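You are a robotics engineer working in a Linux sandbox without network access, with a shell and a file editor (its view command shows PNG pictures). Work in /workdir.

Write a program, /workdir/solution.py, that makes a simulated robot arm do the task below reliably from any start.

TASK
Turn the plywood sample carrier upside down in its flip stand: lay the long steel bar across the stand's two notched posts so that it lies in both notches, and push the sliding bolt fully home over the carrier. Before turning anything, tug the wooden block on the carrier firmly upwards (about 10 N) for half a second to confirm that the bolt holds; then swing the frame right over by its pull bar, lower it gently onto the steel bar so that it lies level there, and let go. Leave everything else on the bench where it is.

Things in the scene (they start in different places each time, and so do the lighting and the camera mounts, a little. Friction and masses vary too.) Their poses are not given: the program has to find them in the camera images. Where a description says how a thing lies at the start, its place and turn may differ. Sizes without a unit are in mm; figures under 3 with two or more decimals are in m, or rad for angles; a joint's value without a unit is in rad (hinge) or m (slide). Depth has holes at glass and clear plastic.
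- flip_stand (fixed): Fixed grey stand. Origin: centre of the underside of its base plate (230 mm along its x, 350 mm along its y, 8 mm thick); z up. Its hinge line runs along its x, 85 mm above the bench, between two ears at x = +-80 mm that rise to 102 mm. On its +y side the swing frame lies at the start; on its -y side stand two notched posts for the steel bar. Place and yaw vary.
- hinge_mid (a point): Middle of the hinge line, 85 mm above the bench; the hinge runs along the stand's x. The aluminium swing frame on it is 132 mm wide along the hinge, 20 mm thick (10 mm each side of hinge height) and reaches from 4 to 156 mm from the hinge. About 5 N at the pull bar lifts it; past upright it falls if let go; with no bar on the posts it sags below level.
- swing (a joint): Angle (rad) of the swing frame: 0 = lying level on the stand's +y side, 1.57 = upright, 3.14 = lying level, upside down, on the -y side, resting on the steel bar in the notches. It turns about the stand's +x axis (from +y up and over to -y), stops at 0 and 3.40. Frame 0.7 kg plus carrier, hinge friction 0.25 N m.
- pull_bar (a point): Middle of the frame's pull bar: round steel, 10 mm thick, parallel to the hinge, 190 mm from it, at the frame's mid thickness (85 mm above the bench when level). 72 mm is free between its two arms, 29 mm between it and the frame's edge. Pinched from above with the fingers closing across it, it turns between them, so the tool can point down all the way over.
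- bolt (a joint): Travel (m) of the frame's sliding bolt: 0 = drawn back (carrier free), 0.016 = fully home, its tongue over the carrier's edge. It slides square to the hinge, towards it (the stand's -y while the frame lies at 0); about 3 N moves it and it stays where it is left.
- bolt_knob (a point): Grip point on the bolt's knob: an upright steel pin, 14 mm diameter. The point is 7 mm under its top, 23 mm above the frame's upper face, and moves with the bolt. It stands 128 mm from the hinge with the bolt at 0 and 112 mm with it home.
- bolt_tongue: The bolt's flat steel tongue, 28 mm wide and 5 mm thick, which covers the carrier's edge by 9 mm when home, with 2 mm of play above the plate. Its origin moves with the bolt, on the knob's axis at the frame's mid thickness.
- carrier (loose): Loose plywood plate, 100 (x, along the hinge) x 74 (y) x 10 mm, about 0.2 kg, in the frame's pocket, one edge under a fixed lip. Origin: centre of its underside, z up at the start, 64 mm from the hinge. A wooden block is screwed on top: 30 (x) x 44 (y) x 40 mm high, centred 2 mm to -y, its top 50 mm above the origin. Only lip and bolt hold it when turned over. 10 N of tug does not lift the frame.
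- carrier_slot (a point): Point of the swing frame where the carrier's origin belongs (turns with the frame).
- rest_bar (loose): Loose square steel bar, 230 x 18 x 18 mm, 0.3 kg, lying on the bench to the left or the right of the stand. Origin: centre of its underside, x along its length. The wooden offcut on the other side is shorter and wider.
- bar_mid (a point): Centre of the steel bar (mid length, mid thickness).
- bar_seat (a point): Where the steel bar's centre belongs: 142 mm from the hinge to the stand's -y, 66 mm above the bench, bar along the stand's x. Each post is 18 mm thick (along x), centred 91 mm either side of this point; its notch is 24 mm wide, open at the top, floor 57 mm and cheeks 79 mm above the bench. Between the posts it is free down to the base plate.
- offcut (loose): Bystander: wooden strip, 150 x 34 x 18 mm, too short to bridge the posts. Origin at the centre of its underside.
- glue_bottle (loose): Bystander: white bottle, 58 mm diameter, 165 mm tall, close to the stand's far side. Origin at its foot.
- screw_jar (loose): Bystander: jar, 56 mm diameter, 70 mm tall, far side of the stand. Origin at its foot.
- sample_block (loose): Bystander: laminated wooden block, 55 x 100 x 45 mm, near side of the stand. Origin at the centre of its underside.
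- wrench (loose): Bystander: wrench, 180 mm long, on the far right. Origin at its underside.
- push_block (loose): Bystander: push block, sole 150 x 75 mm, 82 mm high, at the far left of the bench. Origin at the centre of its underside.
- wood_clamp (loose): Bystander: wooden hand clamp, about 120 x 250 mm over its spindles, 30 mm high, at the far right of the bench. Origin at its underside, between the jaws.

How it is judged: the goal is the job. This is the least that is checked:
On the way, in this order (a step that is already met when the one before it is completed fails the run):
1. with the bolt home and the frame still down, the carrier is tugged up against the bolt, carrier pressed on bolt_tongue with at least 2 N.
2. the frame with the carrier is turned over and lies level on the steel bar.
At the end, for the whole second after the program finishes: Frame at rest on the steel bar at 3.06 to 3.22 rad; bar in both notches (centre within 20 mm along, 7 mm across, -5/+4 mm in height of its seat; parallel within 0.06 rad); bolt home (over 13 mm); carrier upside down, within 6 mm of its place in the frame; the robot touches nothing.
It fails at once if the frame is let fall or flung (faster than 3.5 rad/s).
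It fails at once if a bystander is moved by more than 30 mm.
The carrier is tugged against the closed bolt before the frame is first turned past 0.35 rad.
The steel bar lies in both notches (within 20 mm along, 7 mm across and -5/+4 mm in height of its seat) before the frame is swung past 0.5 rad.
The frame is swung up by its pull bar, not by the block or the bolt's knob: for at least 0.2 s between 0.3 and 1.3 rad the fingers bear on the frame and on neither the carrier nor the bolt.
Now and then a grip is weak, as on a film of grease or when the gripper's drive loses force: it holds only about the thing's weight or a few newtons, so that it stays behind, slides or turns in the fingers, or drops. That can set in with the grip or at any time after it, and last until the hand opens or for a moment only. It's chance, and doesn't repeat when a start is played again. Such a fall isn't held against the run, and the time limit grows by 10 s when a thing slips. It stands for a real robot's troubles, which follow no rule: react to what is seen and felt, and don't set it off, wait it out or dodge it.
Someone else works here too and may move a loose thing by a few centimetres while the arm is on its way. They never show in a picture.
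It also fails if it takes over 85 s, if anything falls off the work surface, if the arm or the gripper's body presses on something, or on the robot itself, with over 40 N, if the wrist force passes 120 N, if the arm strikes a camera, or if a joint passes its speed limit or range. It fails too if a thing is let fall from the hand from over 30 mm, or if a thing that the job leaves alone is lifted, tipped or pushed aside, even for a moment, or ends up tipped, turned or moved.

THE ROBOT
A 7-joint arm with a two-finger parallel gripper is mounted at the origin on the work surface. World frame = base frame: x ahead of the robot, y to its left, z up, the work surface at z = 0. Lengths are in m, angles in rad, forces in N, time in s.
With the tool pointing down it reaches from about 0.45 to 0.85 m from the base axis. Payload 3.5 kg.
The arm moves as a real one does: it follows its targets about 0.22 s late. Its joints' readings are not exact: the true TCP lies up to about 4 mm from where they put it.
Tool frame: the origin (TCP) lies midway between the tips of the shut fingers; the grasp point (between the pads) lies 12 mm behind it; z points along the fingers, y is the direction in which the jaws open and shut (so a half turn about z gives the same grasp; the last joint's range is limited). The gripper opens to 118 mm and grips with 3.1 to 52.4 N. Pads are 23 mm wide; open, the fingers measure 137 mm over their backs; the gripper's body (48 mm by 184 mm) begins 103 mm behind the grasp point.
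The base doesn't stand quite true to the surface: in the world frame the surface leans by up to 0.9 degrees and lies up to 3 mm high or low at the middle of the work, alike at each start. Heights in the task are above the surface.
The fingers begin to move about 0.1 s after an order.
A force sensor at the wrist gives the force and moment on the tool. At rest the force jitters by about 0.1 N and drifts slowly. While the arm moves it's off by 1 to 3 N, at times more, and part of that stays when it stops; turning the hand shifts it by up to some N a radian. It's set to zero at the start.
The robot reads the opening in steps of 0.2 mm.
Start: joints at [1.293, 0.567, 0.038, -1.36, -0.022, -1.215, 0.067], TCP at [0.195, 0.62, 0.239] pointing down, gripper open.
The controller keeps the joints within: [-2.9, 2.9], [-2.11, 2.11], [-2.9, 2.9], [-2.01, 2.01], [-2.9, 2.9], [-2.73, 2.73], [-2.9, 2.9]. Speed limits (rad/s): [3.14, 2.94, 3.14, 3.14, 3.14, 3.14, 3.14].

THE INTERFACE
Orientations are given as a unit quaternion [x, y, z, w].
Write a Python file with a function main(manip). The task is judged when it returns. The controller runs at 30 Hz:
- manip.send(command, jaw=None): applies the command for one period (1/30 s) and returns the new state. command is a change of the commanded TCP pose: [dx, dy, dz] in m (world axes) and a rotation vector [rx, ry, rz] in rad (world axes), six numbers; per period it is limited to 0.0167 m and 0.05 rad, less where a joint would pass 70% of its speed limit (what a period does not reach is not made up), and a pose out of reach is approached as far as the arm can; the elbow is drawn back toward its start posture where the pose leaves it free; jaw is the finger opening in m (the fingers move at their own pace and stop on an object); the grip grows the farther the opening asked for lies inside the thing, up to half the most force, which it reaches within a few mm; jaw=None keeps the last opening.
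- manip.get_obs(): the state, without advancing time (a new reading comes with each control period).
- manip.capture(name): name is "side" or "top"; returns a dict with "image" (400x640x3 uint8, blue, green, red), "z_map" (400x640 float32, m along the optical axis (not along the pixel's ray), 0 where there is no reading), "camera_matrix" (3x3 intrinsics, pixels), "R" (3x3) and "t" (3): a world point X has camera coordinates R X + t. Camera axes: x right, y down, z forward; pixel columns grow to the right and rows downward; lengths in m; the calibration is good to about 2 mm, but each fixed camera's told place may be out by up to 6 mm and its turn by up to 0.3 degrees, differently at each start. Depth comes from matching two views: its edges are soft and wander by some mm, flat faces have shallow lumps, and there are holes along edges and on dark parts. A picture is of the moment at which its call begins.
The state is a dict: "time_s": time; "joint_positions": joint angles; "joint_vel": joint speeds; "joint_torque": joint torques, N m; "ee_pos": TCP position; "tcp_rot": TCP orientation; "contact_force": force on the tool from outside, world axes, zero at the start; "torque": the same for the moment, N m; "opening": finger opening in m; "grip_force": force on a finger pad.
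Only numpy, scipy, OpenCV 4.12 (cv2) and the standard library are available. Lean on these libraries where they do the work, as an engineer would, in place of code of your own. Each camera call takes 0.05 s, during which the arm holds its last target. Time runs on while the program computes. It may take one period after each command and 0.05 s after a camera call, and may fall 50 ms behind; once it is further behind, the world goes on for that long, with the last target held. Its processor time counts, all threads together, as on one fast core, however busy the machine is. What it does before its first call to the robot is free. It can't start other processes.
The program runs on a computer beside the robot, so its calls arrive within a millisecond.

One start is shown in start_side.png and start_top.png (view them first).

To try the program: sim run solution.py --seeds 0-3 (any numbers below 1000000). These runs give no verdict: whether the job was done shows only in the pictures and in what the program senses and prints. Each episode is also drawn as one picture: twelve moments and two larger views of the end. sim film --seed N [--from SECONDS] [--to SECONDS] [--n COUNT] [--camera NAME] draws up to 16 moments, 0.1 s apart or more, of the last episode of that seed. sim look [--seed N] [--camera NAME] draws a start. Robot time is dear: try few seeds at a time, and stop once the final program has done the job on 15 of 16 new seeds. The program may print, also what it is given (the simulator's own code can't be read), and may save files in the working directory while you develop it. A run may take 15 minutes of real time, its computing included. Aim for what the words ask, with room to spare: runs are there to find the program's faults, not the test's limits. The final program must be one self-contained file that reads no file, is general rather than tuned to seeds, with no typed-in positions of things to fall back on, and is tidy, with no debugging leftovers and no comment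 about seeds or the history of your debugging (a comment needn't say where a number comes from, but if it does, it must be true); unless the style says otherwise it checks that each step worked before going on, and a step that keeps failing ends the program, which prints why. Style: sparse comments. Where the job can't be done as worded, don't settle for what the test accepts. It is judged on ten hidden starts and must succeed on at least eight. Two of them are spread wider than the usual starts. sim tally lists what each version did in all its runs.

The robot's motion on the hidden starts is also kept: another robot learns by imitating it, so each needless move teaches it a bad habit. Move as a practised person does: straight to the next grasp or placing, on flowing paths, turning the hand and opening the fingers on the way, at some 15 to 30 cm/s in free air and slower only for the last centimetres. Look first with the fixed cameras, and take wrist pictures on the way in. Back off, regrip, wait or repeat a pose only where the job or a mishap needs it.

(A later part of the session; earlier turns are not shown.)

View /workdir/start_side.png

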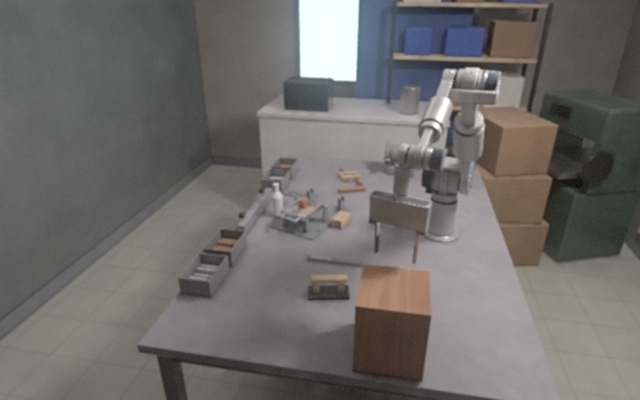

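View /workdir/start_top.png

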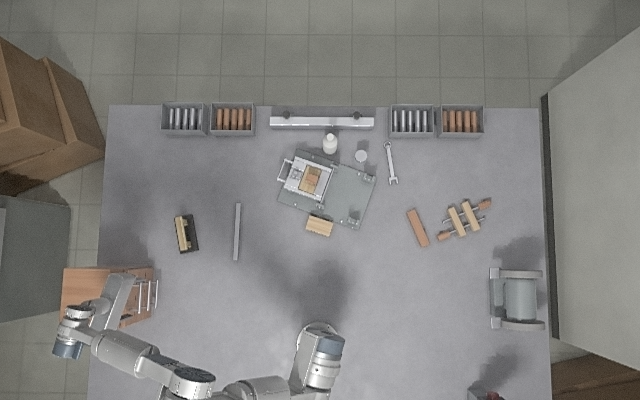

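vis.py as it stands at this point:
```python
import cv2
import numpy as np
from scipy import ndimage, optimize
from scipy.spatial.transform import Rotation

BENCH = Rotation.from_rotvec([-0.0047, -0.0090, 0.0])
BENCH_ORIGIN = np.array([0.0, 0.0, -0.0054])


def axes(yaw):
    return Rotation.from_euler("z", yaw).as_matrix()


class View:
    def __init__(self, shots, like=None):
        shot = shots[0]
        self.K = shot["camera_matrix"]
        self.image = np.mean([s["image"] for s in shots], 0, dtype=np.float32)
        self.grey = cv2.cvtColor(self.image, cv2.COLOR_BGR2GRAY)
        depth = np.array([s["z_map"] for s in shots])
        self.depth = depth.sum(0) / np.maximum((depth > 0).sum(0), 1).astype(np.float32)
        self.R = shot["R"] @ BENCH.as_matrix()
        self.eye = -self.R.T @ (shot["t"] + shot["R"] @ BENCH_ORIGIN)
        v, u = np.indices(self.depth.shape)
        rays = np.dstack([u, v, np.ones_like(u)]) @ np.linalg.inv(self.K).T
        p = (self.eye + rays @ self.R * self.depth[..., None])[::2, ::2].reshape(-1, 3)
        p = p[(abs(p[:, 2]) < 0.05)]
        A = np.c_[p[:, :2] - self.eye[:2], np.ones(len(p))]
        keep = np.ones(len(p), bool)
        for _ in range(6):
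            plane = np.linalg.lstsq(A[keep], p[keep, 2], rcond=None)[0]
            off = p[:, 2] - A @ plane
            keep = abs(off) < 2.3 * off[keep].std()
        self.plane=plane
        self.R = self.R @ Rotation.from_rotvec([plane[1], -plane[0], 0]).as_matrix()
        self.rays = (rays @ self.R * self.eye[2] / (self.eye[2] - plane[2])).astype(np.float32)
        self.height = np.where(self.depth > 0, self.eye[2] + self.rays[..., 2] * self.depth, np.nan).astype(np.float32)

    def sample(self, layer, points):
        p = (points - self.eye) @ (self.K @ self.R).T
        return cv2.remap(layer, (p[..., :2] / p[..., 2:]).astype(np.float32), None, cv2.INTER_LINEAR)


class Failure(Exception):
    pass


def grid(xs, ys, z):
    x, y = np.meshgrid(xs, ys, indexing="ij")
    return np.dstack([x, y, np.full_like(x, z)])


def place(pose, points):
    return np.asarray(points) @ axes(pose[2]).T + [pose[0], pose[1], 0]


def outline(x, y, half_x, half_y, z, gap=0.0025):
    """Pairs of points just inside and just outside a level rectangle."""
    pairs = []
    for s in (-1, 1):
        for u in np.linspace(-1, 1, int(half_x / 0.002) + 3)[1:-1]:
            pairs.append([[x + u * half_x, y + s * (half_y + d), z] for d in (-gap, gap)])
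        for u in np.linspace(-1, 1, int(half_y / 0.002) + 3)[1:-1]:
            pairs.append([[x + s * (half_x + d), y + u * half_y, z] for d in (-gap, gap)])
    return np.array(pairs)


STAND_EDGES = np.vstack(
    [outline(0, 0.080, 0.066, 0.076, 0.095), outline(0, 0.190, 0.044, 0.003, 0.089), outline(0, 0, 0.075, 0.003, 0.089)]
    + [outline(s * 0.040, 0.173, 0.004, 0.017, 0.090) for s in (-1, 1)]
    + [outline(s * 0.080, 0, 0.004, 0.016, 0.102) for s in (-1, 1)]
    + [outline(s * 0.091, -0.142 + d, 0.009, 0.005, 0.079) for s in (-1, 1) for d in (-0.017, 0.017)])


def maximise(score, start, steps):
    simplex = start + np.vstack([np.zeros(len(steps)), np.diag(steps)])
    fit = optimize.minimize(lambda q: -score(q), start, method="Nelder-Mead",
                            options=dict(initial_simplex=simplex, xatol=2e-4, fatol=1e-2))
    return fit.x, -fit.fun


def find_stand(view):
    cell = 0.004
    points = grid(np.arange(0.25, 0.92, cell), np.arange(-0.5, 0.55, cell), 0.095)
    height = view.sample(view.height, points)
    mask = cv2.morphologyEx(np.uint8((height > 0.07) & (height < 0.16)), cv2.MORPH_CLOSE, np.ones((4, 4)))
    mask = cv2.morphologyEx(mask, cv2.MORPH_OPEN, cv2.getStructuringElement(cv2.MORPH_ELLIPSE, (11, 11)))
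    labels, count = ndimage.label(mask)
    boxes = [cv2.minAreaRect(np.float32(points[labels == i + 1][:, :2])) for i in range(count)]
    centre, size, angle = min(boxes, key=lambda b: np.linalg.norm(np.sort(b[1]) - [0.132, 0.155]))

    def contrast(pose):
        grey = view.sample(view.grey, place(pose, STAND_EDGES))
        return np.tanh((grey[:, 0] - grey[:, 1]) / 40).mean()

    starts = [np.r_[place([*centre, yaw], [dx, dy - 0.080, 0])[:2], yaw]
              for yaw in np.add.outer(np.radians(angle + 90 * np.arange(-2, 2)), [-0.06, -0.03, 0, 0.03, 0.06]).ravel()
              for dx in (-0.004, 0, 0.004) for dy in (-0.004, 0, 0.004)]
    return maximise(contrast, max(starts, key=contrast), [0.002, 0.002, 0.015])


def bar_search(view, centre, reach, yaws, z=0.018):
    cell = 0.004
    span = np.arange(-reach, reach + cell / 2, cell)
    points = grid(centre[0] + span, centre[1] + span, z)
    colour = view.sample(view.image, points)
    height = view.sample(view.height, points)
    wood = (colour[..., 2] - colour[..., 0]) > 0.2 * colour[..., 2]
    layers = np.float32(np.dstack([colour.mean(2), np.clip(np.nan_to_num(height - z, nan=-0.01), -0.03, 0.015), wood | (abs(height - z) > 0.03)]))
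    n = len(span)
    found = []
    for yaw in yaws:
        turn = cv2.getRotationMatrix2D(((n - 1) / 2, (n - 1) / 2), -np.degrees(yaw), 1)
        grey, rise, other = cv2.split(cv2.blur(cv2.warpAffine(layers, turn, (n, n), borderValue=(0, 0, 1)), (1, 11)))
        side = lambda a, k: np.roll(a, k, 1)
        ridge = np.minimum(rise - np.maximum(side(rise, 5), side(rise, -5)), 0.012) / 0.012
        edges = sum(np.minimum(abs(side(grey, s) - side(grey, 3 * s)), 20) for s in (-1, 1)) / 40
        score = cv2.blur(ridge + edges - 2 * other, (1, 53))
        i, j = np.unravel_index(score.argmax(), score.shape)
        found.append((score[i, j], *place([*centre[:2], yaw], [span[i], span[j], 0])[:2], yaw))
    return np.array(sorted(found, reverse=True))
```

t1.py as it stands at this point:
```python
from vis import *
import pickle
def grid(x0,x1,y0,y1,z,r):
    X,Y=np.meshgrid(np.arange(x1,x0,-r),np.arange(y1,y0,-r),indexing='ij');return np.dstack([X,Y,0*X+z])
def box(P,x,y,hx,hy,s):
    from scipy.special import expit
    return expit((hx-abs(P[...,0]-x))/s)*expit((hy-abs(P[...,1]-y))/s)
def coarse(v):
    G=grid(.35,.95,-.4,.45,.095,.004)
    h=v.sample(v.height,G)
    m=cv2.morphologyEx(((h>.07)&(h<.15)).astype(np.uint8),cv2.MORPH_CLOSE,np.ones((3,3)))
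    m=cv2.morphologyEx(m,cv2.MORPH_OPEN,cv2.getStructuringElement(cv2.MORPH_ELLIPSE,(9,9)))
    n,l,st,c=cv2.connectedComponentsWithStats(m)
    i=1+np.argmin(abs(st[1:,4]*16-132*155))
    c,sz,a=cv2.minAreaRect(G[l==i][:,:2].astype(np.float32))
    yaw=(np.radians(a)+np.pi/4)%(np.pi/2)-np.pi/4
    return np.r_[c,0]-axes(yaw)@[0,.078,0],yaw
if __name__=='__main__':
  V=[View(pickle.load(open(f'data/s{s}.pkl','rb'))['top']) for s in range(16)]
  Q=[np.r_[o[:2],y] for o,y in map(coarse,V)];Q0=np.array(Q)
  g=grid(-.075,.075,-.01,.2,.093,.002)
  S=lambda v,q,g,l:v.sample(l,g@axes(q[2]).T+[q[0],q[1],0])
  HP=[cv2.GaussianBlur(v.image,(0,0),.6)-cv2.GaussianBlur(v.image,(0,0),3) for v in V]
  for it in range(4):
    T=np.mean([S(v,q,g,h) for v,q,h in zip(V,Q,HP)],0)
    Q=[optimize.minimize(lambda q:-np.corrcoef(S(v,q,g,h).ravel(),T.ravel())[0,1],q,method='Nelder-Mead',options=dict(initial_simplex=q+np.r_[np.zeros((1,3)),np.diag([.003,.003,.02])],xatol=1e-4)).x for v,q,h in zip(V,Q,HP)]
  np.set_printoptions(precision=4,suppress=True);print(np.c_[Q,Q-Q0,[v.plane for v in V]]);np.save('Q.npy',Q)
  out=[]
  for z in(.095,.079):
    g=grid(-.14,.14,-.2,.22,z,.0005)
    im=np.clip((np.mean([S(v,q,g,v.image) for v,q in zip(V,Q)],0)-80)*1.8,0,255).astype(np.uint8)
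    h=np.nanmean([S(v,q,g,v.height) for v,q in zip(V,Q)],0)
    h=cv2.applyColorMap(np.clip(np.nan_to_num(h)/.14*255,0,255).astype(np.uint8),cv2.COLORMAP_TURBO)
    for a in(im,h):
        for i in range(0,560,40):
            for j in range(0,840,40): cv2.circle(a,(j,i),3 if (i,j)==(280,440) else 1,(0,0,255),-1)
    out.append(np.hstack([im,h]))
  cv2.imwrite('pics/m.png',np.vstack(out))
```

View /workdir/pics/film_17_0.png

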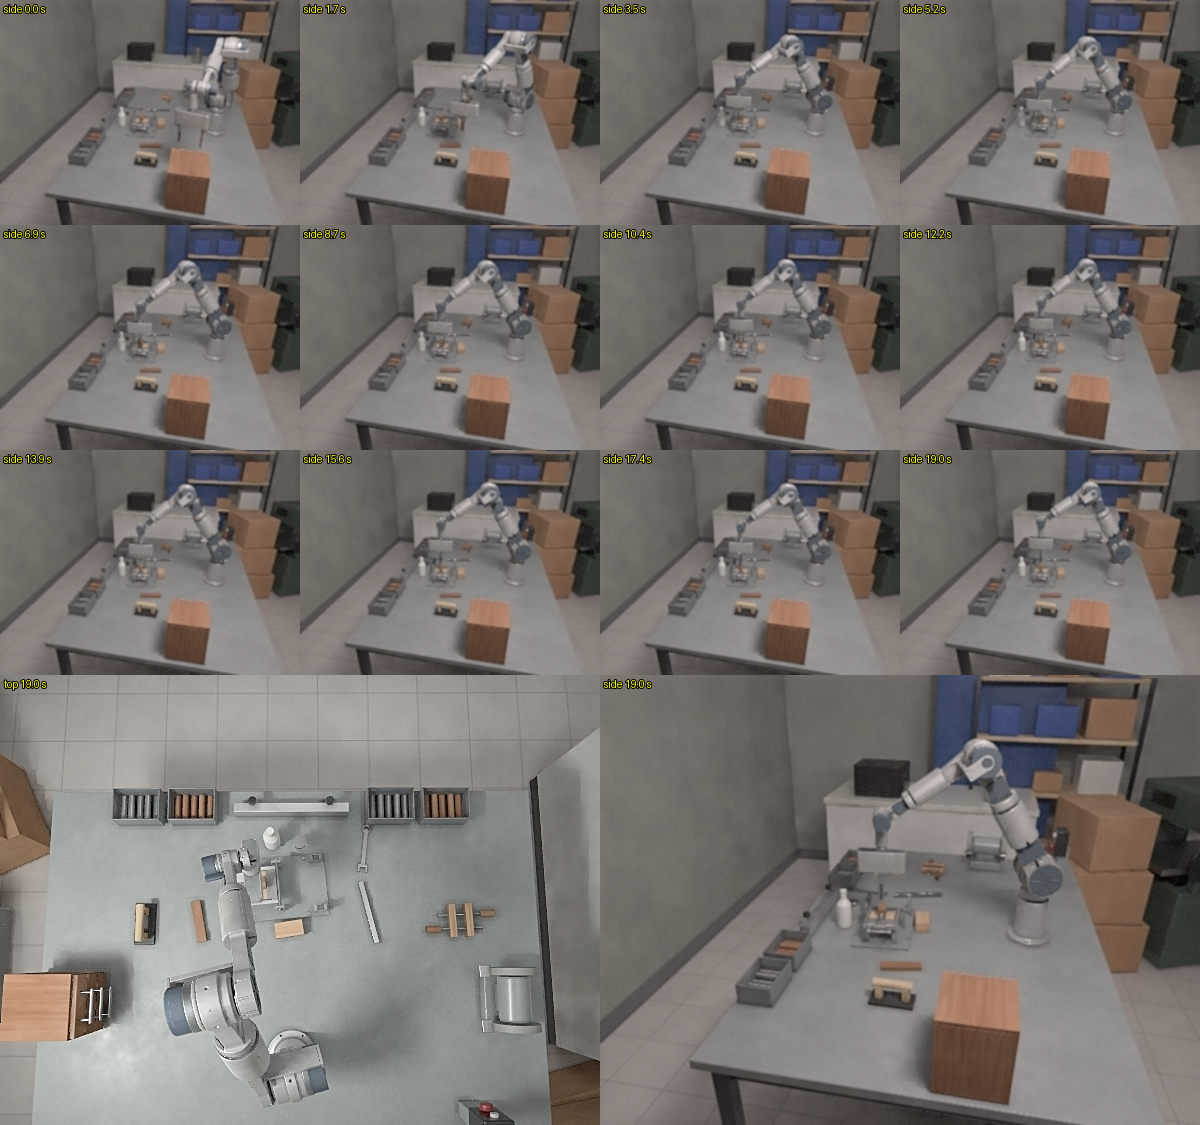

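```bash
cd /workdir; cat > solution.py <<'E'
"""Bolt and tug the carrier, lay the rest bar in its notches, and swing the frame over onto it.

The bolt and the tug come first: touching knob and block fixes the stand's place well enough for the notches.
Points are in the bench frame (the world frame levelled to the surface). A flat pose is (x, y, yaw);
a hand pose is (x, y, z, yaw, pitch), pitch being about the jaw axis.
"""
import cv2
import numpy as np
from scipy import interpolate, ndimage, optimize, signal, spatial, stats
from scipy.spatial.transform import Rotation

DT = 1 / 30
BENCH = Rotation.from_rotvec([-0.0047, -0.0090, 0.0])  # the base's fixed lean against the surface
BENCH_ORIGIN = np.array([0.0, 0.0, -0.0054])

FAST, NEAR, TOUCH = 0.27, 0.10, 0.02
TURN_RATE = 1.3
GRIP_FIRM = 20.0

HINGE_Z = 0.085
PULL_RADIUS = 0.190
KNOB_HOME_Y = 0.112
BLOCK_Y = 0.062
SEAT_Y, NOTCH_Z, CHEEK_Z = -0.142, 0.057, 0.079
BAR_LENGTH, BAR_SIDE = 0.230, 0.018

KNOB_REACH = 0.017  # from the knob's axis to the TCP when the fingers' edges touch it
WORK_Z = 0.110  # fingertip height at knob and block
BAR_BITE = 0.013  # fingertips below the bar's top
PULL_BITE = 0.014  # fingertips below the pull bar's axis
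PUSH_JAW, BLOCK_JAW, BAR_JAW, PULL_JAW = 0.005, 0.060, 0.056, 0.030


class Failure(Exception):
    pass


# ---------------------------------------------------------------- geometry

def axes(yaw):
    return Rotation.from_euler("z", yaw).as_matrix()


def place(pose, points):
    return np.asarray(points) @ axes(pose[2]).T + [pose[0], pose[1], 0]


def local(pose, points):
    return (np.asarray(points) - [pose[0], pose[1], 0]) @ axes(pose[2])


def half_turn(angle):
    return (angle + np.pi / 2) % np.pi - np.pi / 2


def at_height(pose, z):
    return np.r_[pose[:2], z, pose[3:]]


def raised(pose, dz):
    return at_height(pose, pose[2] + dz)


def grid(xs, ys, z):
    x, y = np.meshgrid(xs, ys, indexing="ij")
    return np.dstack([x, y, np.full_like(x, z)])


def outline(x, y, half_x, half_y, z, gap=0.0025):
    """Pairs of points just inside and just outside a level rectangle."""
    pairs = []
    for s in (-1, 1):
        for u in np.linspace(-1, 1, int(half_x / 0.002) + 3)[1:-1]:
            pairs.append([[x + u * half_x, y + s * (half_y + d), z] for d in (-gap, gap)])
        for u in np.linspace(-1, 1, int(half_y / 0.002) + 3)[1:-1]:
            pairs.append([[x + s * (half_x + d), y + u * half_y, z] for d in (-gap, gap)])
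    return np.array(pairs)


# Frame, pull bar, hinge pin, pull bar arms, ears and notch cheeks.
STAND_EDGES = np.vstack(
    [outline(0, 0.080, 0.066, 0.076, 0.095), outline(0, PULL_RADIUS, 0.044, 0.003, 0.089),
     outline(0, 0, 0.075, 0.003, 0.089)]
    + [outline(s * 0.040, 0.173, 0.004, 0.017, 0.090) for s in (-1, 1)]
    + [outline(s * 0.080, 0, 0.004, 0.016, 0.102) for s in (-1, 1)]
    + [outline(s * 0.091, SEAT_Y + d, 0.009, 0.005, CHEEK_Z) for s in (-1, 1) for d in (-0.017, 0.017)])


# ---------------------------------------------------------------- vision

class Camera:
    """A fixed camera, its tilt and depth scale corrected against the bench top."""

    def __init__(self, manip, name):
        self.manip, self.name = manip, name
        shots = [manip.capture(name) for _ in range(2)]
        shot = shots[0]
        self.K = shot["camera_matrix"]
        told = shot["R"] @ BENCH.as_matrix()
        self.eye = -told.T @ (shot["t"] + shot["R"] @ BENCH_ORIGIN)
        v, u = np.indices(shot["z_map"].shape)
        rays = np.dstack([u, v, np.ones_like(u)]) @ np.linalg.inv(self.K).T
        points = (self.eye + rays[::2, ::2] @ told * shot["z_map"][::2, ::2, None]).reshape(-1, 3)
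        points = points[(abs(points[:, 2]) < 0.05) & (abs(points[:, :2]).max(1) < 1.1)]
        terms = np.c_[points[:, :2] - self.eye[:2], np.ones(len(points))]
        keep = np.ones(len(points), bool)
        for _ in range(6):
            plane = np.linalg.lstsq(terms[keep], points[keep, 2], rcond=None)[0]
            off = points[:, 2] - terms @ plane
            keep = abs(off) < 2.3 * off[keep].std()
        self.R = told @ Rotation.from_rotvec([plane[1], -plane[0], 0]).as_matrix()
        self.scale = self.eye[2] / (self.eye[2] - plane[2])
        self.rays = np.float32(rays @ self.R)
        self.store(shots)

    def store(self, shots):
        self.image = np.mean([s["image"] for s in shots], 0, dtype=np.float32)
        self.grey = cv2.cvtColor(self.image, cv2.COLOR_BGR2GRAY)
        depths = np.array([s["z_map"] for s in shots])
        seen = (depths > 0).sum(0)
        self.depth = np.float32(self.scale * depths.sum(0) / np.where(seen, seen, np.nan))
        self.height = np.float32(self.eye[2] + self.rays[..., 2] * self.depth)

    def look(self, count=1):
        self.store([self.manip.capture(self.name) for _ in range(count)])

    def sample(self, layer, points):
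        p = (points - self.eye) @ (self.K @ self.R).T
        return cv2.remap(layer, np.float32(p[..., :2] / p[..., 2:]), None, cv2.INTER_LINEAR)

    def obstacles(self):
        mask = ndimage.binary_opening((self.height > 0.03) & (self.height < 0.2), np.ones((2, 2)))
        points = self.eye + self.rays[mask] * self.depth[mask][:, None]
        return points[np.hypot(points[:, 0], points[:, 1]) > 0.2]


def fit_edges(camera, edges, starts):
    """The flat pose near the best start at which the outlines are brightest against their surroundings."""
    def cost(pose):
        grey = camera.sample(camera.grey, place(pose, edges))
        return -np.tanh((grey[:, 0] - grey[:, 1]) / 40).mean()

    start = min(starts, key=cost)
    simplex = start + np.vstack([np.zeros(3), np.diag([0.002, 0.002, 0.015])])
    fit = optimize.minimize(cost, start, method="Nelder-Mead",
                            options=dict(initial_simplex=simplex, xatol=3e-4, fatol=1e-2, maxfev=120))
    return fit.x, -fit.fun


def find_stand(camera):
    points = grid(np.arange(0.25, 0.92, 0.004), np.arange(-0.5, 0.55, 0.004), 0.095)
    height = camera.sample(camera.height, points)
    mask = cv2.morphologyEx(np.uint8((height > 0.07) & (height < 0.16)), cv2.MORPH_CLOSE, np.ones((5, 5)))
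    mask = cv2.morphologyEx(mask, cv2.MORPH_OPEN, cv2.getStructuringElement(cv2.MORPH_ELLIPSE, (11, 11)))
    labels, count = ndimage.label(mask)
    if not count:
        return None
    boxes = [cv2.minAreaRect(np.float32(points[labels == i + 1][:, :2])) for i in range(count)]
    centre, _, angle = min(boxes, key=lambda box: np.linalg.norm(np.sort(box[1]) - [0.132, 0.155]))
    yaws = np.add.outer(np.radians(angle + 90 * np.arange(-2, 2)), np.linspace(-0.09, 0.09, 7)).ravel()
    starts = [np.r_[place([*centre, yaw], [dx, dy - 0.080, 0])[:2], yaw]
              for yaw in yaws for dx in (-0.004, 0, 0.004) for dy in (-0.004, 0, 0.004)]
    pose, contrast = fit_edges(camera, STAND_EDGES, starts)
    return pose if contrast > 0.25 else None


def search_bar(camera, centre, reach, yaws, top):
    """Score and flat pose of the best grey ridge of the bar's size; hidden parts count neither way."""
    cell = 0.004
    span = cell * np.arange(-round(reach / cell), round(reach / cell) + 1)
    n = len(span)
    points = grid(centre[0] + span, centre[1] + span, top)
    colour = camera.sample(camera.image, points)
    rise = camera.sample(camera.height, points) - top
    wood = colour[..., 2] - colour[..., 0] > 0.2 * colour[..., 2]
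    foreign = wood | (abs(rise) > 0.035) | (np.hypot(points[..., 0], points[..., 1]) > 0.92)
    layers = np.float32(np.dstack([colour.mean(2), np.clip(np.nan_to_num(rise, nan=-0.01), -0.06, 0.04),
                                   foreign, rise < 0.12]))
    found = []
    for yaw in yaws:
        turn = cv2.getRotationMatrix2D((n // 2, n // 2), -np.degrees(yaw), 1)
        grey, rise, foreign, seen = cv2.split(cv2.blur(cv2.warpAffine(layers, turn, (n, n)), (1, 7)))
        ridge = np.clip((rise - np.maximum(np.roll(rise, 5, 1), np.roll(rise, -5, 1))) / 0.012, -0.5, 1)
        edges = sum(np.minimum(abs(np.roll(grey, s, 1) - np.roll(grey, 3 * s, 1)), 20) for s in (-1, 1)) / 40
        evidence = (ridge + edges - 2 * foreign - 0.8) * cv2.blur(seen, (5, 1)) ** 2
        score = cv2.blur(evidence, (1, int(BAR_LENGTH / cell)), borderType=cv2.BORDER_CONSTANT)
        i, j = np.unravel_index(score.argmax(), score.shape)
        found.append((score[i, j], np.r_[place([*centre[:2], yaw], [span[i], span[j], 0])[:2], yaw]))
    return max(found, key=lambda item: item[0])


def refine_bar(camera, pose, top):
    fitted, _ = fit_edges(camera, outline(0, 0, BAR_LENGTH / 2, BAR_SIDE / 2, top), [pose])
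    return fitted if np.linalg.norm(fitted[:2] - pose[:2]) < 0.010 else pose


def find_bar(camera, tops=(BAR_SIDE,)):
    """The bar's top centre, yaw and pitch, laid out as a hand pose, or None."""
    yaws = np.radians(np.arange(-90, 90, 3))
    score, pose, top = max(((*search_bar(camera, [0.5, 0], 0.8, yaws, top), top) for top in tops),
                           key=lambda item: item[0])
    if score < 0.45:
        return None
    pose = refine_bar(camera, pose, top)
    along = np.linspace(-0.1, 0.1, 41)
    heights = np.nan_to_num(camera.sample(camera.height, place(pose, grid(along, [0.0], top)))[:, 0], nan=top)
    slope, level = stats.siegelslopes(heights, along)
    if level < 0.028:
        slope, level = 0.0, BAR_SIDE
    centre = camera.eye + (np.r_[pose[:2], top] - camera.eye) * (camera.eye[2] - level) / (camera.eye[2] - top)
    return np.r_[centre, pose[2], -np.arctan(slope)]


def frame_angle(cameras, stand):
    """The swing angle at which the frame best explains the depth pictures."""
    plate = grid(np.linspace(-0.058, 0.058, 15), np.linspace(0.04, 0.15, 15), 0.0)

    def agreement(angle):
        points = place(stand, plate @ Rotation.from_euler("x", angle).as_matrix().T + [0, 0, HINGE_Z])
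        total = 0.0
        for camera in cameras:
            beyond = camera.sample(camera.depth, points) - (points - camera.eye) @ camera.R[2] + 0.012
            total += np.nansum(np.exp(-(beyond / 0.02) ** 2) - (beyond > 0.04))
        return total

    return max(np.arange(0, 3.41, 0.02), key=agreement)


# ---------------------------------------------------------------- motion

class Arm:
    def __init__(self, manip):
        self.manip = manip
        self.read(manip.get_obs())
        self.rot = Rotation.from_quat(self.obs["tcp_rot"])
        x = self.rot.as_matrix()[:, 0]
        self.target = np.r_[self.pos, np.arctan2(x[1], x[0]), 0.0]
        self.jaw = None
        self.forces = [self.force]

    def read(self, obs):
        self.obs = obs
        self.pos = BENCH.apply(obs["ee_pos"] - BENCH_ORIGIN, inverse=True)
        self.force = np.array(obs["contact_force"])
        self.opening, self.grip = obs["opening"], obs["grip_force"]

    def step(self, target=None):
        target = self.target if target is None else np.array(target)
        rot = BENCH * Rotation.from_euler("xyz", [np.pi, target[4], target[3]])
        command = np.r_[BENCH.apply(target[:3] - self.target[:3]), (rot * self.rot.inv()).as_rotvec()]
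        self.read(self.manip.send(command, self.jaw))
        self.target, self.rot = target, rot
        self.forces.append(self.force)

    def recent_force(self, count=6):
        return np.median(self.forces[-count:], axis=0)

    def wait(self, seconds, until=lambda: False):
        for _ in range(round(seconds / DT)):
            if until():
                return True
            self.step()
        return until()

    def plan(self, legs, blend=0.4):
        """Targets, one per period, through (pose, speed) legs, with corners and speed changes rounded."""
        poses = np.array([self.target] + [pose for pose, _ in legs])
        change = np.diff(poses, axis=0)
        spans = np.maximum(np.linalg.norm(change[:, :3], axis=1) / [speed for _, speed in legs],
                           np.linalg.norm(change[:, 3:], axis=1) / TURN_RATE)
        times = np.r_[0, np.cumsum(spans + 1e-6)]
        window = signal.windows.hann(round(blend / DT) + 2)[1:-1]
        ticks = DT * np.arange(2 - len(window), np.ceil(times[-1] / DT) + len(window))
        path = interpolate.interp1d(times, poses, axis=0)(np.clip(ticks, 0, times[-1]))
        return iter(signal.convolve(path, window[:, None] / window.sum(), "valid", "direct"))

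    def follow(self, path, until=lambda: False):
        """True if stopped by the condition; the rest of the path can then still be followed."""
        for target in path:
            self.step(target)
            if until():
                return True
        return False

    def move(self, legs, until=lambda: False, blend=0.4):
        return self.follow(self.plan(legs, blend), until)

    def pressed(self, direction, limit):
        """A condition: the force along the direction has grown by the limit from now."""
        zero = self.recent_force()
        return lambda: (self.force - zero) @ direction > limit

    def arrived(self):
        return np.linalg.norm(self.pos - self.target[:3]) < 0.004

    def relax(self, offset=(0, 0, 0)):
        """Bring the target to where the hand is, so that it stops pressing."""
        self.move([(np.r_[self.pos + offset, self.target[3:]], FAST)], blend=DT)

    def close(self, width):
        """True if the fingers came to rest on something of this width."""
        self.jaw = max(width - 0.010, 0.0)
        self.wait(0.7, lambda: self.grip > GRIP_FIRM and self.opening < width + 0.001)
        self.wait(2 * DT)
        return abs(self.opening - width) < 0.004

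    def release(self, jaw):
        clear = min(self.opening + 0.008, jaw - 0.002)
        self.jaw = jaw
        self.wait(0.6, lambda: self.opening > clear)


def hop(start, end, obstacles, half_size, lift, drop):
    """Legs of a low arch from the start to above the end that keeps a footprint over the obstacles."""
    shares = np.linspace(0, 1, 25)
    poses = start + shares[:, None] * (end - start)
    for pose in poses:
        under = (abs(local(pose[[0, 1, 3]], obstacles)[:, :2]) < half_size).all(1)
        pose[2] = obstacles[under, 2].max(initial=0.03) + 0.035
    poses[0, 2] = max(poses[0, 2], start[2] + lift)
    poses[-1, 2] = max(poses[-1, 2], end[2] + drop)
    hull = spatial.ConvexHull(np.vstack([np.c_[shares, poses[:, 2]], [[0.5, -1]]]))
    return [(poses[i], FAST) for i in sorted(hull.vertices)[:-1]]


# ---------------------------------------------------------------- the job

UP = np.array([0.0, 0.0, 1.0])


class Job:
    def __init__(self, manip):
        self.manip = manip
        self.top = Camera(manip, "top")
        for _ in range(3):
            self.stand, self.bar = find_stand(self.top), find_bar(self.top)
            if self.stand is not None and self.bar is not None:
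                break
            self.top.look(4)
        else:
            raise Failure("cannot see the " + ("stand" if self.stand is None else "steel bar"))
        self.obstacles = self.top.obstacles()
        self.arm = Arm(manip)

    def hand(self, x, y, z, turn=0.0):
        return np.r_[place(self.stand, [x, y, z]), self.stand[2] + turn, 0.0]

    def where(self):
        return local(self.stand, self.arm.pos)

    def correct(self, dx, dy):
        """Shift all that the camera has seen by an error felt along the stand's axes."""
        shift = axes(self.stand[2]) @ [dx, dy, 0]
        self.top.eye += shift
        self.obstacles += shift
        self.stand[:2] += shift[:2]
        self.bar[:3] += shift

    def push_bolt(self):
        """Push the knob with the edges of the shut fingers; True if it met its stop."""
        arm = self.arm
        outward = axes(self.stand[2])[:, 1]
        home = KNOB_HOME_Y + KNOB_REACH

        def at(y, z=WORK_Z):
            return self.hand(0, y, z, np.pi / 2)

        arm.jaw = PUSH_JAW
        path = arm.plan([(at(home + 0.055, WORK_Z + 0.035), FAST), (at(home + 0.040), NEAR),
                         (at(home + 0.020), 0.05), (at(home - 0.022), TOUCH)])
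        arm.follow(path, lambda: self.where()[1] < home + 0.036 and arm.pos[2] < WORK_Z + 0.01)
        stopped = arm.follow(path, arm.pressed(outward, 8.0))
        error = self.where()[1] - home
        arm.relax(0.002 * outward)
        if stopped:
            arm.wait(0.4, arm.pressed(-outward, 1.0))
        arm.release(BLOCK_JAW)
        if stopped and abs(error) < 0.018:
            self.correct(0, error)
            return True
        return False

    def grip_block(self):
        """Returns how far off centre the hand was, or None if the block isn't in the fingers."""
        arm = self.arm
        arm.move([(self.hand(0, BLOCK_Y, WORK_Z, np.pi / 2), 0.18)], blend=0.3)
        arm.wait(0.5, arm.arrived)
        if not arm.close(0.030):
            return None
        error = self.where()[0]
        self.correct(error, 0)
        arm.relax()
        return error

    def tug(self, zero):
        """Pull up with about 10 N for half a second; False if the hand rises instead."""
        arm = self.arm
        start, lead, held = arm.pos[2], 0.002, 0
        for _ in range(round(4 / DT)):
            pull = zero - arm.force[2]
            held = held + 1 if pull > 8.5 else 0
            if held * DT > 0.55 or arm.pos[2] > start + 0.009:
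                break
            lead = np.clip(lead + 0.0003 * (10 - pull) * DT, 0, 0.006)
            arm.step(at_height(arm.target, arm.pos[2] + lead))
        arm.move([(at_height(arm.target, start), NEAR)], blend=0.1)
        arm.wait(0.5, lambda: zero - arm.force[2] < 4 and arm.pos[2] < start + 0.004)
        return held * DT > 0.55

    def secure_carrier(self):
        arm = self.arm
        for _ in range(3):
            home = self.push_bolt()
            for _ in range(3):
                zero = arm.recent_force(3)[2]
                error = self.grip_block()
                # A push from far off centre may have caught the knob only with a corner.
                home = home and error is not None and abs(error) < 0.011
                holds = home and self.tug(zero)
                arm.release(BLOCK_JAW)
                if holds:
                    return
                if not home:
                    break
                print("the tug met no hold: gripping again")
            print("the bolt is not confirmed: pushing it again")
            arm.move([(raised(arm.target, 0.045), FAST)])
        raise Failure("the bolt does not hold the carrier")

    def grasp_pose(self):
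        """The hand pose on the bar that needs the least turning within the wrist's range."""
        x, y, z, yaw, pitch = self.bar
        poses = [np.array([x, y, z - BAR_BITE, yaw + k * np.pi, pitch * (-1) ** k]) for k in range(-2, 3)]
        return min((pose for pose in poses if abs(pose[3] - np.arctan2(y, x)) < 2.3),
                   key=lambda pose: abs(pose[3] - self.arm.target[3]) + abs(pose[3] - self.stand[2]))

    def bar_moved(self):
        """Look at the bar again and note its new place if it has been shifted."""
        self.top.look()
        before = self.bar[[0, 1, 3]]
        score, pose = search_bar(self.top, before, 0.2, before[2] + np.arange(-10, 11) * 0.05, self.bar[2])
        along, across, _ = local(before, [*pose[:2], 0])
        if score < 0.25 or (abs(along) < 0.013 and abs(across) < 0.007 and abs(pose[2] - before[2]) < 0.12):
            return False
        print("the bar has been moved")
        self.bar[[0, 1, 3]] = pose
        return True

    def reach_bar(self):
        """Bring the open fingers down around the bar, watching it on the way; False if they land on something."""
        arm = self.arm
        arm.jaw = BAR_JAW
        looks, lift = [0.22, 0.09], 0.045
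        while True:
            grasp = self.grasp_pose()
            path = arm.plan(hop(arm.target, grasp, self.obstacles, (0.035, 0.055), lift, 0.07)
                            + [(raised(grasp, 0.025), 0.18), (grasp, 0.06)])
            while looks:
                distance = looks.pop(0)
                arm.follow(path, lambda: np.linalg.norm(arm.target[:3] - grasp[:3]) < distance)
                if self.bar_moved():
                    break
            else:
                break
            lift = 0.0
        arm.follow(path, lambda: np.linalg.norm(arm.pos - grasp[:3]) < 0.05)
        landed = arm.pressed(UP, 7.0)
        arm.follow(path, landed)
        arm.wait(0.5, lambda: arm.arrived() or landed())
        if landed():
            arm.relax(0.002 * UP)
        return arm.pos[2] < grasp[2] + 0.007

    def seat_bar(self):
        """Carry the gripped bar over and lower it into the notches; False if it is lost or won't go in."""
        arm = self.arm
        pickup = arm.target
        seat_z = NOTCH_Z + BAR_SIDE - BAR_BITE

        def lost():
            return arm.opening < BAR_SIDE - 0.005

        legs = hop(pickup, self.hand(0, SEAT_Y, seat_z), self.obstacles, (0.135, 0.035), 0.05, 0.06)
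        for shift in (0, 0.004, -0.004, 0.008, -0.008):
            seat = self.hand(0, SEAT_Y + shift, seat_z)
            path = arm.plan(legs + [(raised(seat, 0.032), NEAR), (raised(seat, 0.008), 0.04),
                                    (raised(seat, -0.010), 0.015)])
            arm.follow(path, lambda: lost() or np.linalg.norm(arm.target[:3] - seat[:3]) < 0.029)
            landed = arm.pressed(UP, 5.0)
            if lost() or not arm.follow(path, lambda: lost() or landed()) or lost():
                return False
            high = arm.pos[2] - seat_z
            arm.relax()
            if high < 0.014:
                return True
            print("the bar landed on a cheek: trying beside it")
            arm.move([(raised(seat, max(high + 0.008, 0.032)), NEAR)], blend=0.2)
            arm.wait(0.5, arm.arrived)
            legs = []
        return False

    def bar_in_notches(self):
        self.top.look()
        top = NOTCH_Z + BAR_SIDE
        score, pose = search_bar(self.top, self.hand(0, SEAT_Y, top), 0.18, self.stand[2] + np.arange(-3, 4) * 0.04, top)
        pose = refine_bar(self.top, pose, top)
        x, y, _ = local(self.stand, [*pose[:2], 0])
        return score > 0.2 and abs(x) < 0.014 and abs(y - SEAT_Y) < 0.007 and abs(pose[2] - self.stand[2]) < 0.06

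    def look_for_bar(self):
        """Search the whole bench, drawing the arm aside if it hides the bar."""
        arm = self.arm
        for bearing in (None, 1.0, -1.1):
            if bearing is not None:
                now = np.arctan2(arm.target[1], arm.target[0])
                arm.move([(at_height(arm.target, 0.22), FAST)]
                         + [(np.array([0.55 * np.cos(b), 0.55 * np.sin(b), 0.24, b, 0]), FAST)
                            for b in np.linspace(now, bearing, 4)[1:]])
            arm.wait(0.3)
            self.top.look(2)
            self.bar = find_bar(self.top, (BAR_SIDE, 0.05, 0.08, 0.12))
            if self.bar is not None:
                return
        raise Failure("the steel bar is out of sight")

    def lay_bar(self):
        """Ends with the open fingers around the pull bar, from where the notches are in view."""
        arm = self.arm
        for _ in range(5):
            seated = self.reach_bar() and arm.close(BAR_SIDE) and self.seat_bar()
            arm.release(BAR_JAW)
            if seated:
                self.reach_pull_bar(0.0)
                if self.bar_in_notches():
                    return
            else:
                arm.move([(at_height(arm.target, max(arm.target[2], 0.16)), FAST)])
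            print("the bar is not in the notches: looking for it")
            self.look_for_bar()
        raise Failure("could not lay the steel bar in the notches")

    def on_arc(self, angle):
        return self.hand(0, PULL_RADIUS * np.cos(angle), HINGE_Z + PULL_RADIUS * np.sin(angle) - PULL_BITE)

    def reach_pull_bar(self, angle):
        arm = self.arm
        grasp = self.on_arc(angle)
        path = arm.plan(hop(arm.target, grasp, self.obstacles, (0.03, 0.045), 0.02, 0.06)
                        + [(raised(grasp, 0.028), 0.15), (grasp, 0.07)])
        arm.follow(path, lambda: np.linalg.norm(arm.target[:3] - grasp[:3]) < 0.2)
        arm.jaw = PULL_JAW if angle == 0 else BAR_JAW
        arm.follow(path, lambda: np.linalg.norm(arm.pos - grasp[:3]) < 0.05)
        landed = arm.pressed(UP, 7.0)
        if arm.follow(path, landed):
            arm.relax(0.002 * UP)

    def swing(self, start):
        """Swing the gripped frame over; True if it is still held when it meets the steel bar, level."""
        arm = self.arm
        angles = np.arange(start + 0.02, np.pi + 0.07, 0.02)
        speeds = np.interp(angles, [0, 0.3, np.pi - 0.5, np.pi - 0.05], [NEAR, 0.22, 0.22, TOUCH])
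        path = arm.plan([(self.on_arc(a), v) for a, v in zip(angles, speeds)], blend=0.2)
        zero = arm.recent_force()

        def trouble():
            return arm.opening < 0.005 or np.linalg.norm(arm.force - zero) > 55

        arm.follow(path, lambda: trouble() or (self.where()[1] < 0 and arm.pos[2] < HINGE_Z - PULL_BITE + 0.012))
        if not trouble():
            landed = arm.pressed(UP, 6.0)
            arm.follow(path, lambda: trouble() or landed())
        level = not trouble() and self.where()[1] < 0 and abs(arm.pos[2] + PULL_BITE - HINGE_Z) < 0.008
        arm.relax()
        return level

    def turn_frame(self):
        arm = self.arm
        angle = 0.0
        for _ in range(4):
            arm.wait(0.5, arm.arrived)
            level = False
            if arm.close(0.010):
                if angle == 0:
                    self.correct(0, self.where()[1] - PULL_RADIUS)
                else:
                    angle = np.arccos(np.clip(self.where()[1] / PULL_RADIUS, -1, 1))
                level = self.swing(angle)
            arm.release(PULL_JAW)
            arm.move([(raised(arm.target, 0.06), 0.2)])
            arm.wait(0.5, arm.arrived)
            self.top.look()
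            angle = frame_angle([self.top, Camera(self.manip, "side")], self.stand)
            if abs(angle - np.pi) < (0.3 if level else 0.12):
                return
            if angle > 2.6:
                raise Failure("the frame is over but does not lie level on the steel bar")
            print("the frame is not over: taking the pull bar again")
            angle = angle if angle > 0.6 else 0.0
            self.reach_pull_bar(angle)
        raise Failure("could not swing the frame over")


def main(manip):
    cv2.setNumThreads(1)
    try:
        job = Job(manip)
        job.secure_carrier()
        job.lay_bar()
        job.turn_frame()
        print("done")
    except Failure as failure:
        print("gave up:", failure)
E
cat > wrap.py <<'E'

# ---- dev wrapper
import pickle as _pk
_main=main
def main(manip):
    np.set_printoptions(precision=4,suppress=True,linewidth=200)
    D={'log':[],'shots':[],'ev':[]};J=[]
    class M:
        get_obs=staticmethod(manip.get_obs);send=staticmethod(manip.send)
        def capture(s,n):
            c=manip.capture(n);D['shots'].append((manip.get_obs()['time_s'],n,c));return c
    def tr(o,n,g=False):
        f=o[n] if g else getattr(o,n)
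        def w(*a,**k):
            if n=='secure_carrier':J.append(a[0]);print('stand',a[0].stand,'bar',a[0].bar)
            r=f(*a,**k);t=manip.get_obs()['time_s']
            print('%.2f'%t,n,np.array(a[1:])*1e3 if n=='correct' else r,(J[0].where()*1e3).round(1) if J and not g else '');D['ev'].append((t,n));return r
        if g:o[n]=w
        else:setattr(o,n,w)
    for n in 'secure_carrier correct push_bolt tug reach_bar seat_bar bar_in_notches swing look_for_bar'.split():tr(Job,n)
    for n in 'search_bar frame_angle'.split():tr(globals(),n,True)
    rb=refine_bar
    def rb2(c,p,t):
        r=rb(c,p,t)
        if J:print('  bar in stand',local(J[0].stand,[*r[:2],0])*1e3,round(r[2]-J[0].stand[2],3))
        return r
    globals()['refine_bar']=rb2
    st=Arm.step
    def step(s,t=None):
        st(s,t);D['log'].append((s.target.copy(),s.pos.copy(),s.obs))
    Arm.step=step
    try:_main(globals().get('_mess',lambda m,J:m)(M(),J))
    finally:
        if J:D['stand']=J[0].stand;D['eye']=J[0].top.eye
        q=np.array([l[2]['joint_positions'] for l in D['log']]);print('qmin',q.min(0).round(2),'qmax',q.max(0).round(2))
        name='/workdir/data/r_%d.pkl'%int(abs(D['shots'][0][2]['t'][0])*1e7);_pk.dump(D,open(name,'wb'));print(name)
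E
cat > run.sh <<'E'
cd /workdir; cat solution.py $2 wrap.py > dev.py; sim run dev.py --seeds $1 > o.txt; grep -v '/data/r_' o.txt
python3 - <<'P'
import re,os
for s,f in re.findall(r'seed (\d+): .*?(/workdir/data/r_\d+.pkl)',open('o.txt').read(),re.S): os.rename(f,f'data/r{s}.pkl')
P
E
cat > show.py <<'E'
import pickle,sys,numpy as np
from solution import *
D=pickle.load(open(f'data/r{sys.argv[1]}.pkl','rb'));q=D['stand'];A=axes(q[2]);a,b,k=map(float,sys.argv[2:5])
f=lambda v:' '.join('%6.1f'%x for x in v)
for t,p,o in D['log'][::int(k)]:
    if a<=o['time_s']<=b:
        l=local(q,p);print('%5.2f'%o['time_s'],f(local(q,t[:3])*1e3),'|',f(l*1e3),'|',f(o['contact_force']@A),'|',f(o['torque']@A*100),'|',f([o['opening']*1e3,o['grip_force'],np.hypot(l[1],l[2]-.071)*1e3]))
E
bash run.sh 0
```

```text
seed 0: ran (24.38 s, 0.42 s of it while the program computed)
  peaks (forces smoothed over 0.04 s; joint_speed as a share of its limit): {'wrist_N': 54.12, 'joint_speed': 0.21}
  printed:
    0.45 search_bar (np.float32(1.0489142), array([ 0.5086, -0.2793,  0.2618])) 
    stand [0.596  0.0463 0.0821] bar [ 0.5054 -0.2789  0.018   0.2324 -0.    ]
    5.42 correct [ 0.     -0.4874] [  0.4 128.  110.5]
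    5.42 push_bolt True [  0.4 128.  110.5]
    6.58 correct [-2.5819  0.    ] [ -0.   63.  110.1]
    8.12 tug True [  0.   61.  113.9]
    8.32 secure_carrier None [  0.9  61.8 114.2]
    9.60 search_bar (np.float32(0.9051487), array([ 0.5029, -0.2796,  0.2324])) 
    10.22 search_bar (np.float32(0.664166), array([ 0.4951, -0.2815,  0.2324])) 
    11.22 reach_bar True [-116.3 -316.3    8.6]
    14.52 seat_bar True [   0.2 -141.9   61.9]
    17.20 search_bar (np.float32(0.56478244), array([ 0.6011, -0.0962,  0.0821])) 
      bar in stand [   1.8937 -142.058     0.    ] 0.001
    17.20 bar_in_notches True [  0.  191.2  75.2]
    17.53 correct [ 0.     -0.8889] [ -0.3 190.   71.7]
    21.90 swing True [   2.6 -189.4   70.5]
    23.02 frame_angle 3.14 
    done
    qmin [-0.33  0.46 -0.29 -1.74 -0.03 -1.22 -1.42] qmax [ 1.29  0.78  0.04 -1.36  0.27 -0.64  0.34]
seed 0 drawn, picture: /workdir/pics/film_18_0.png
1 run
```

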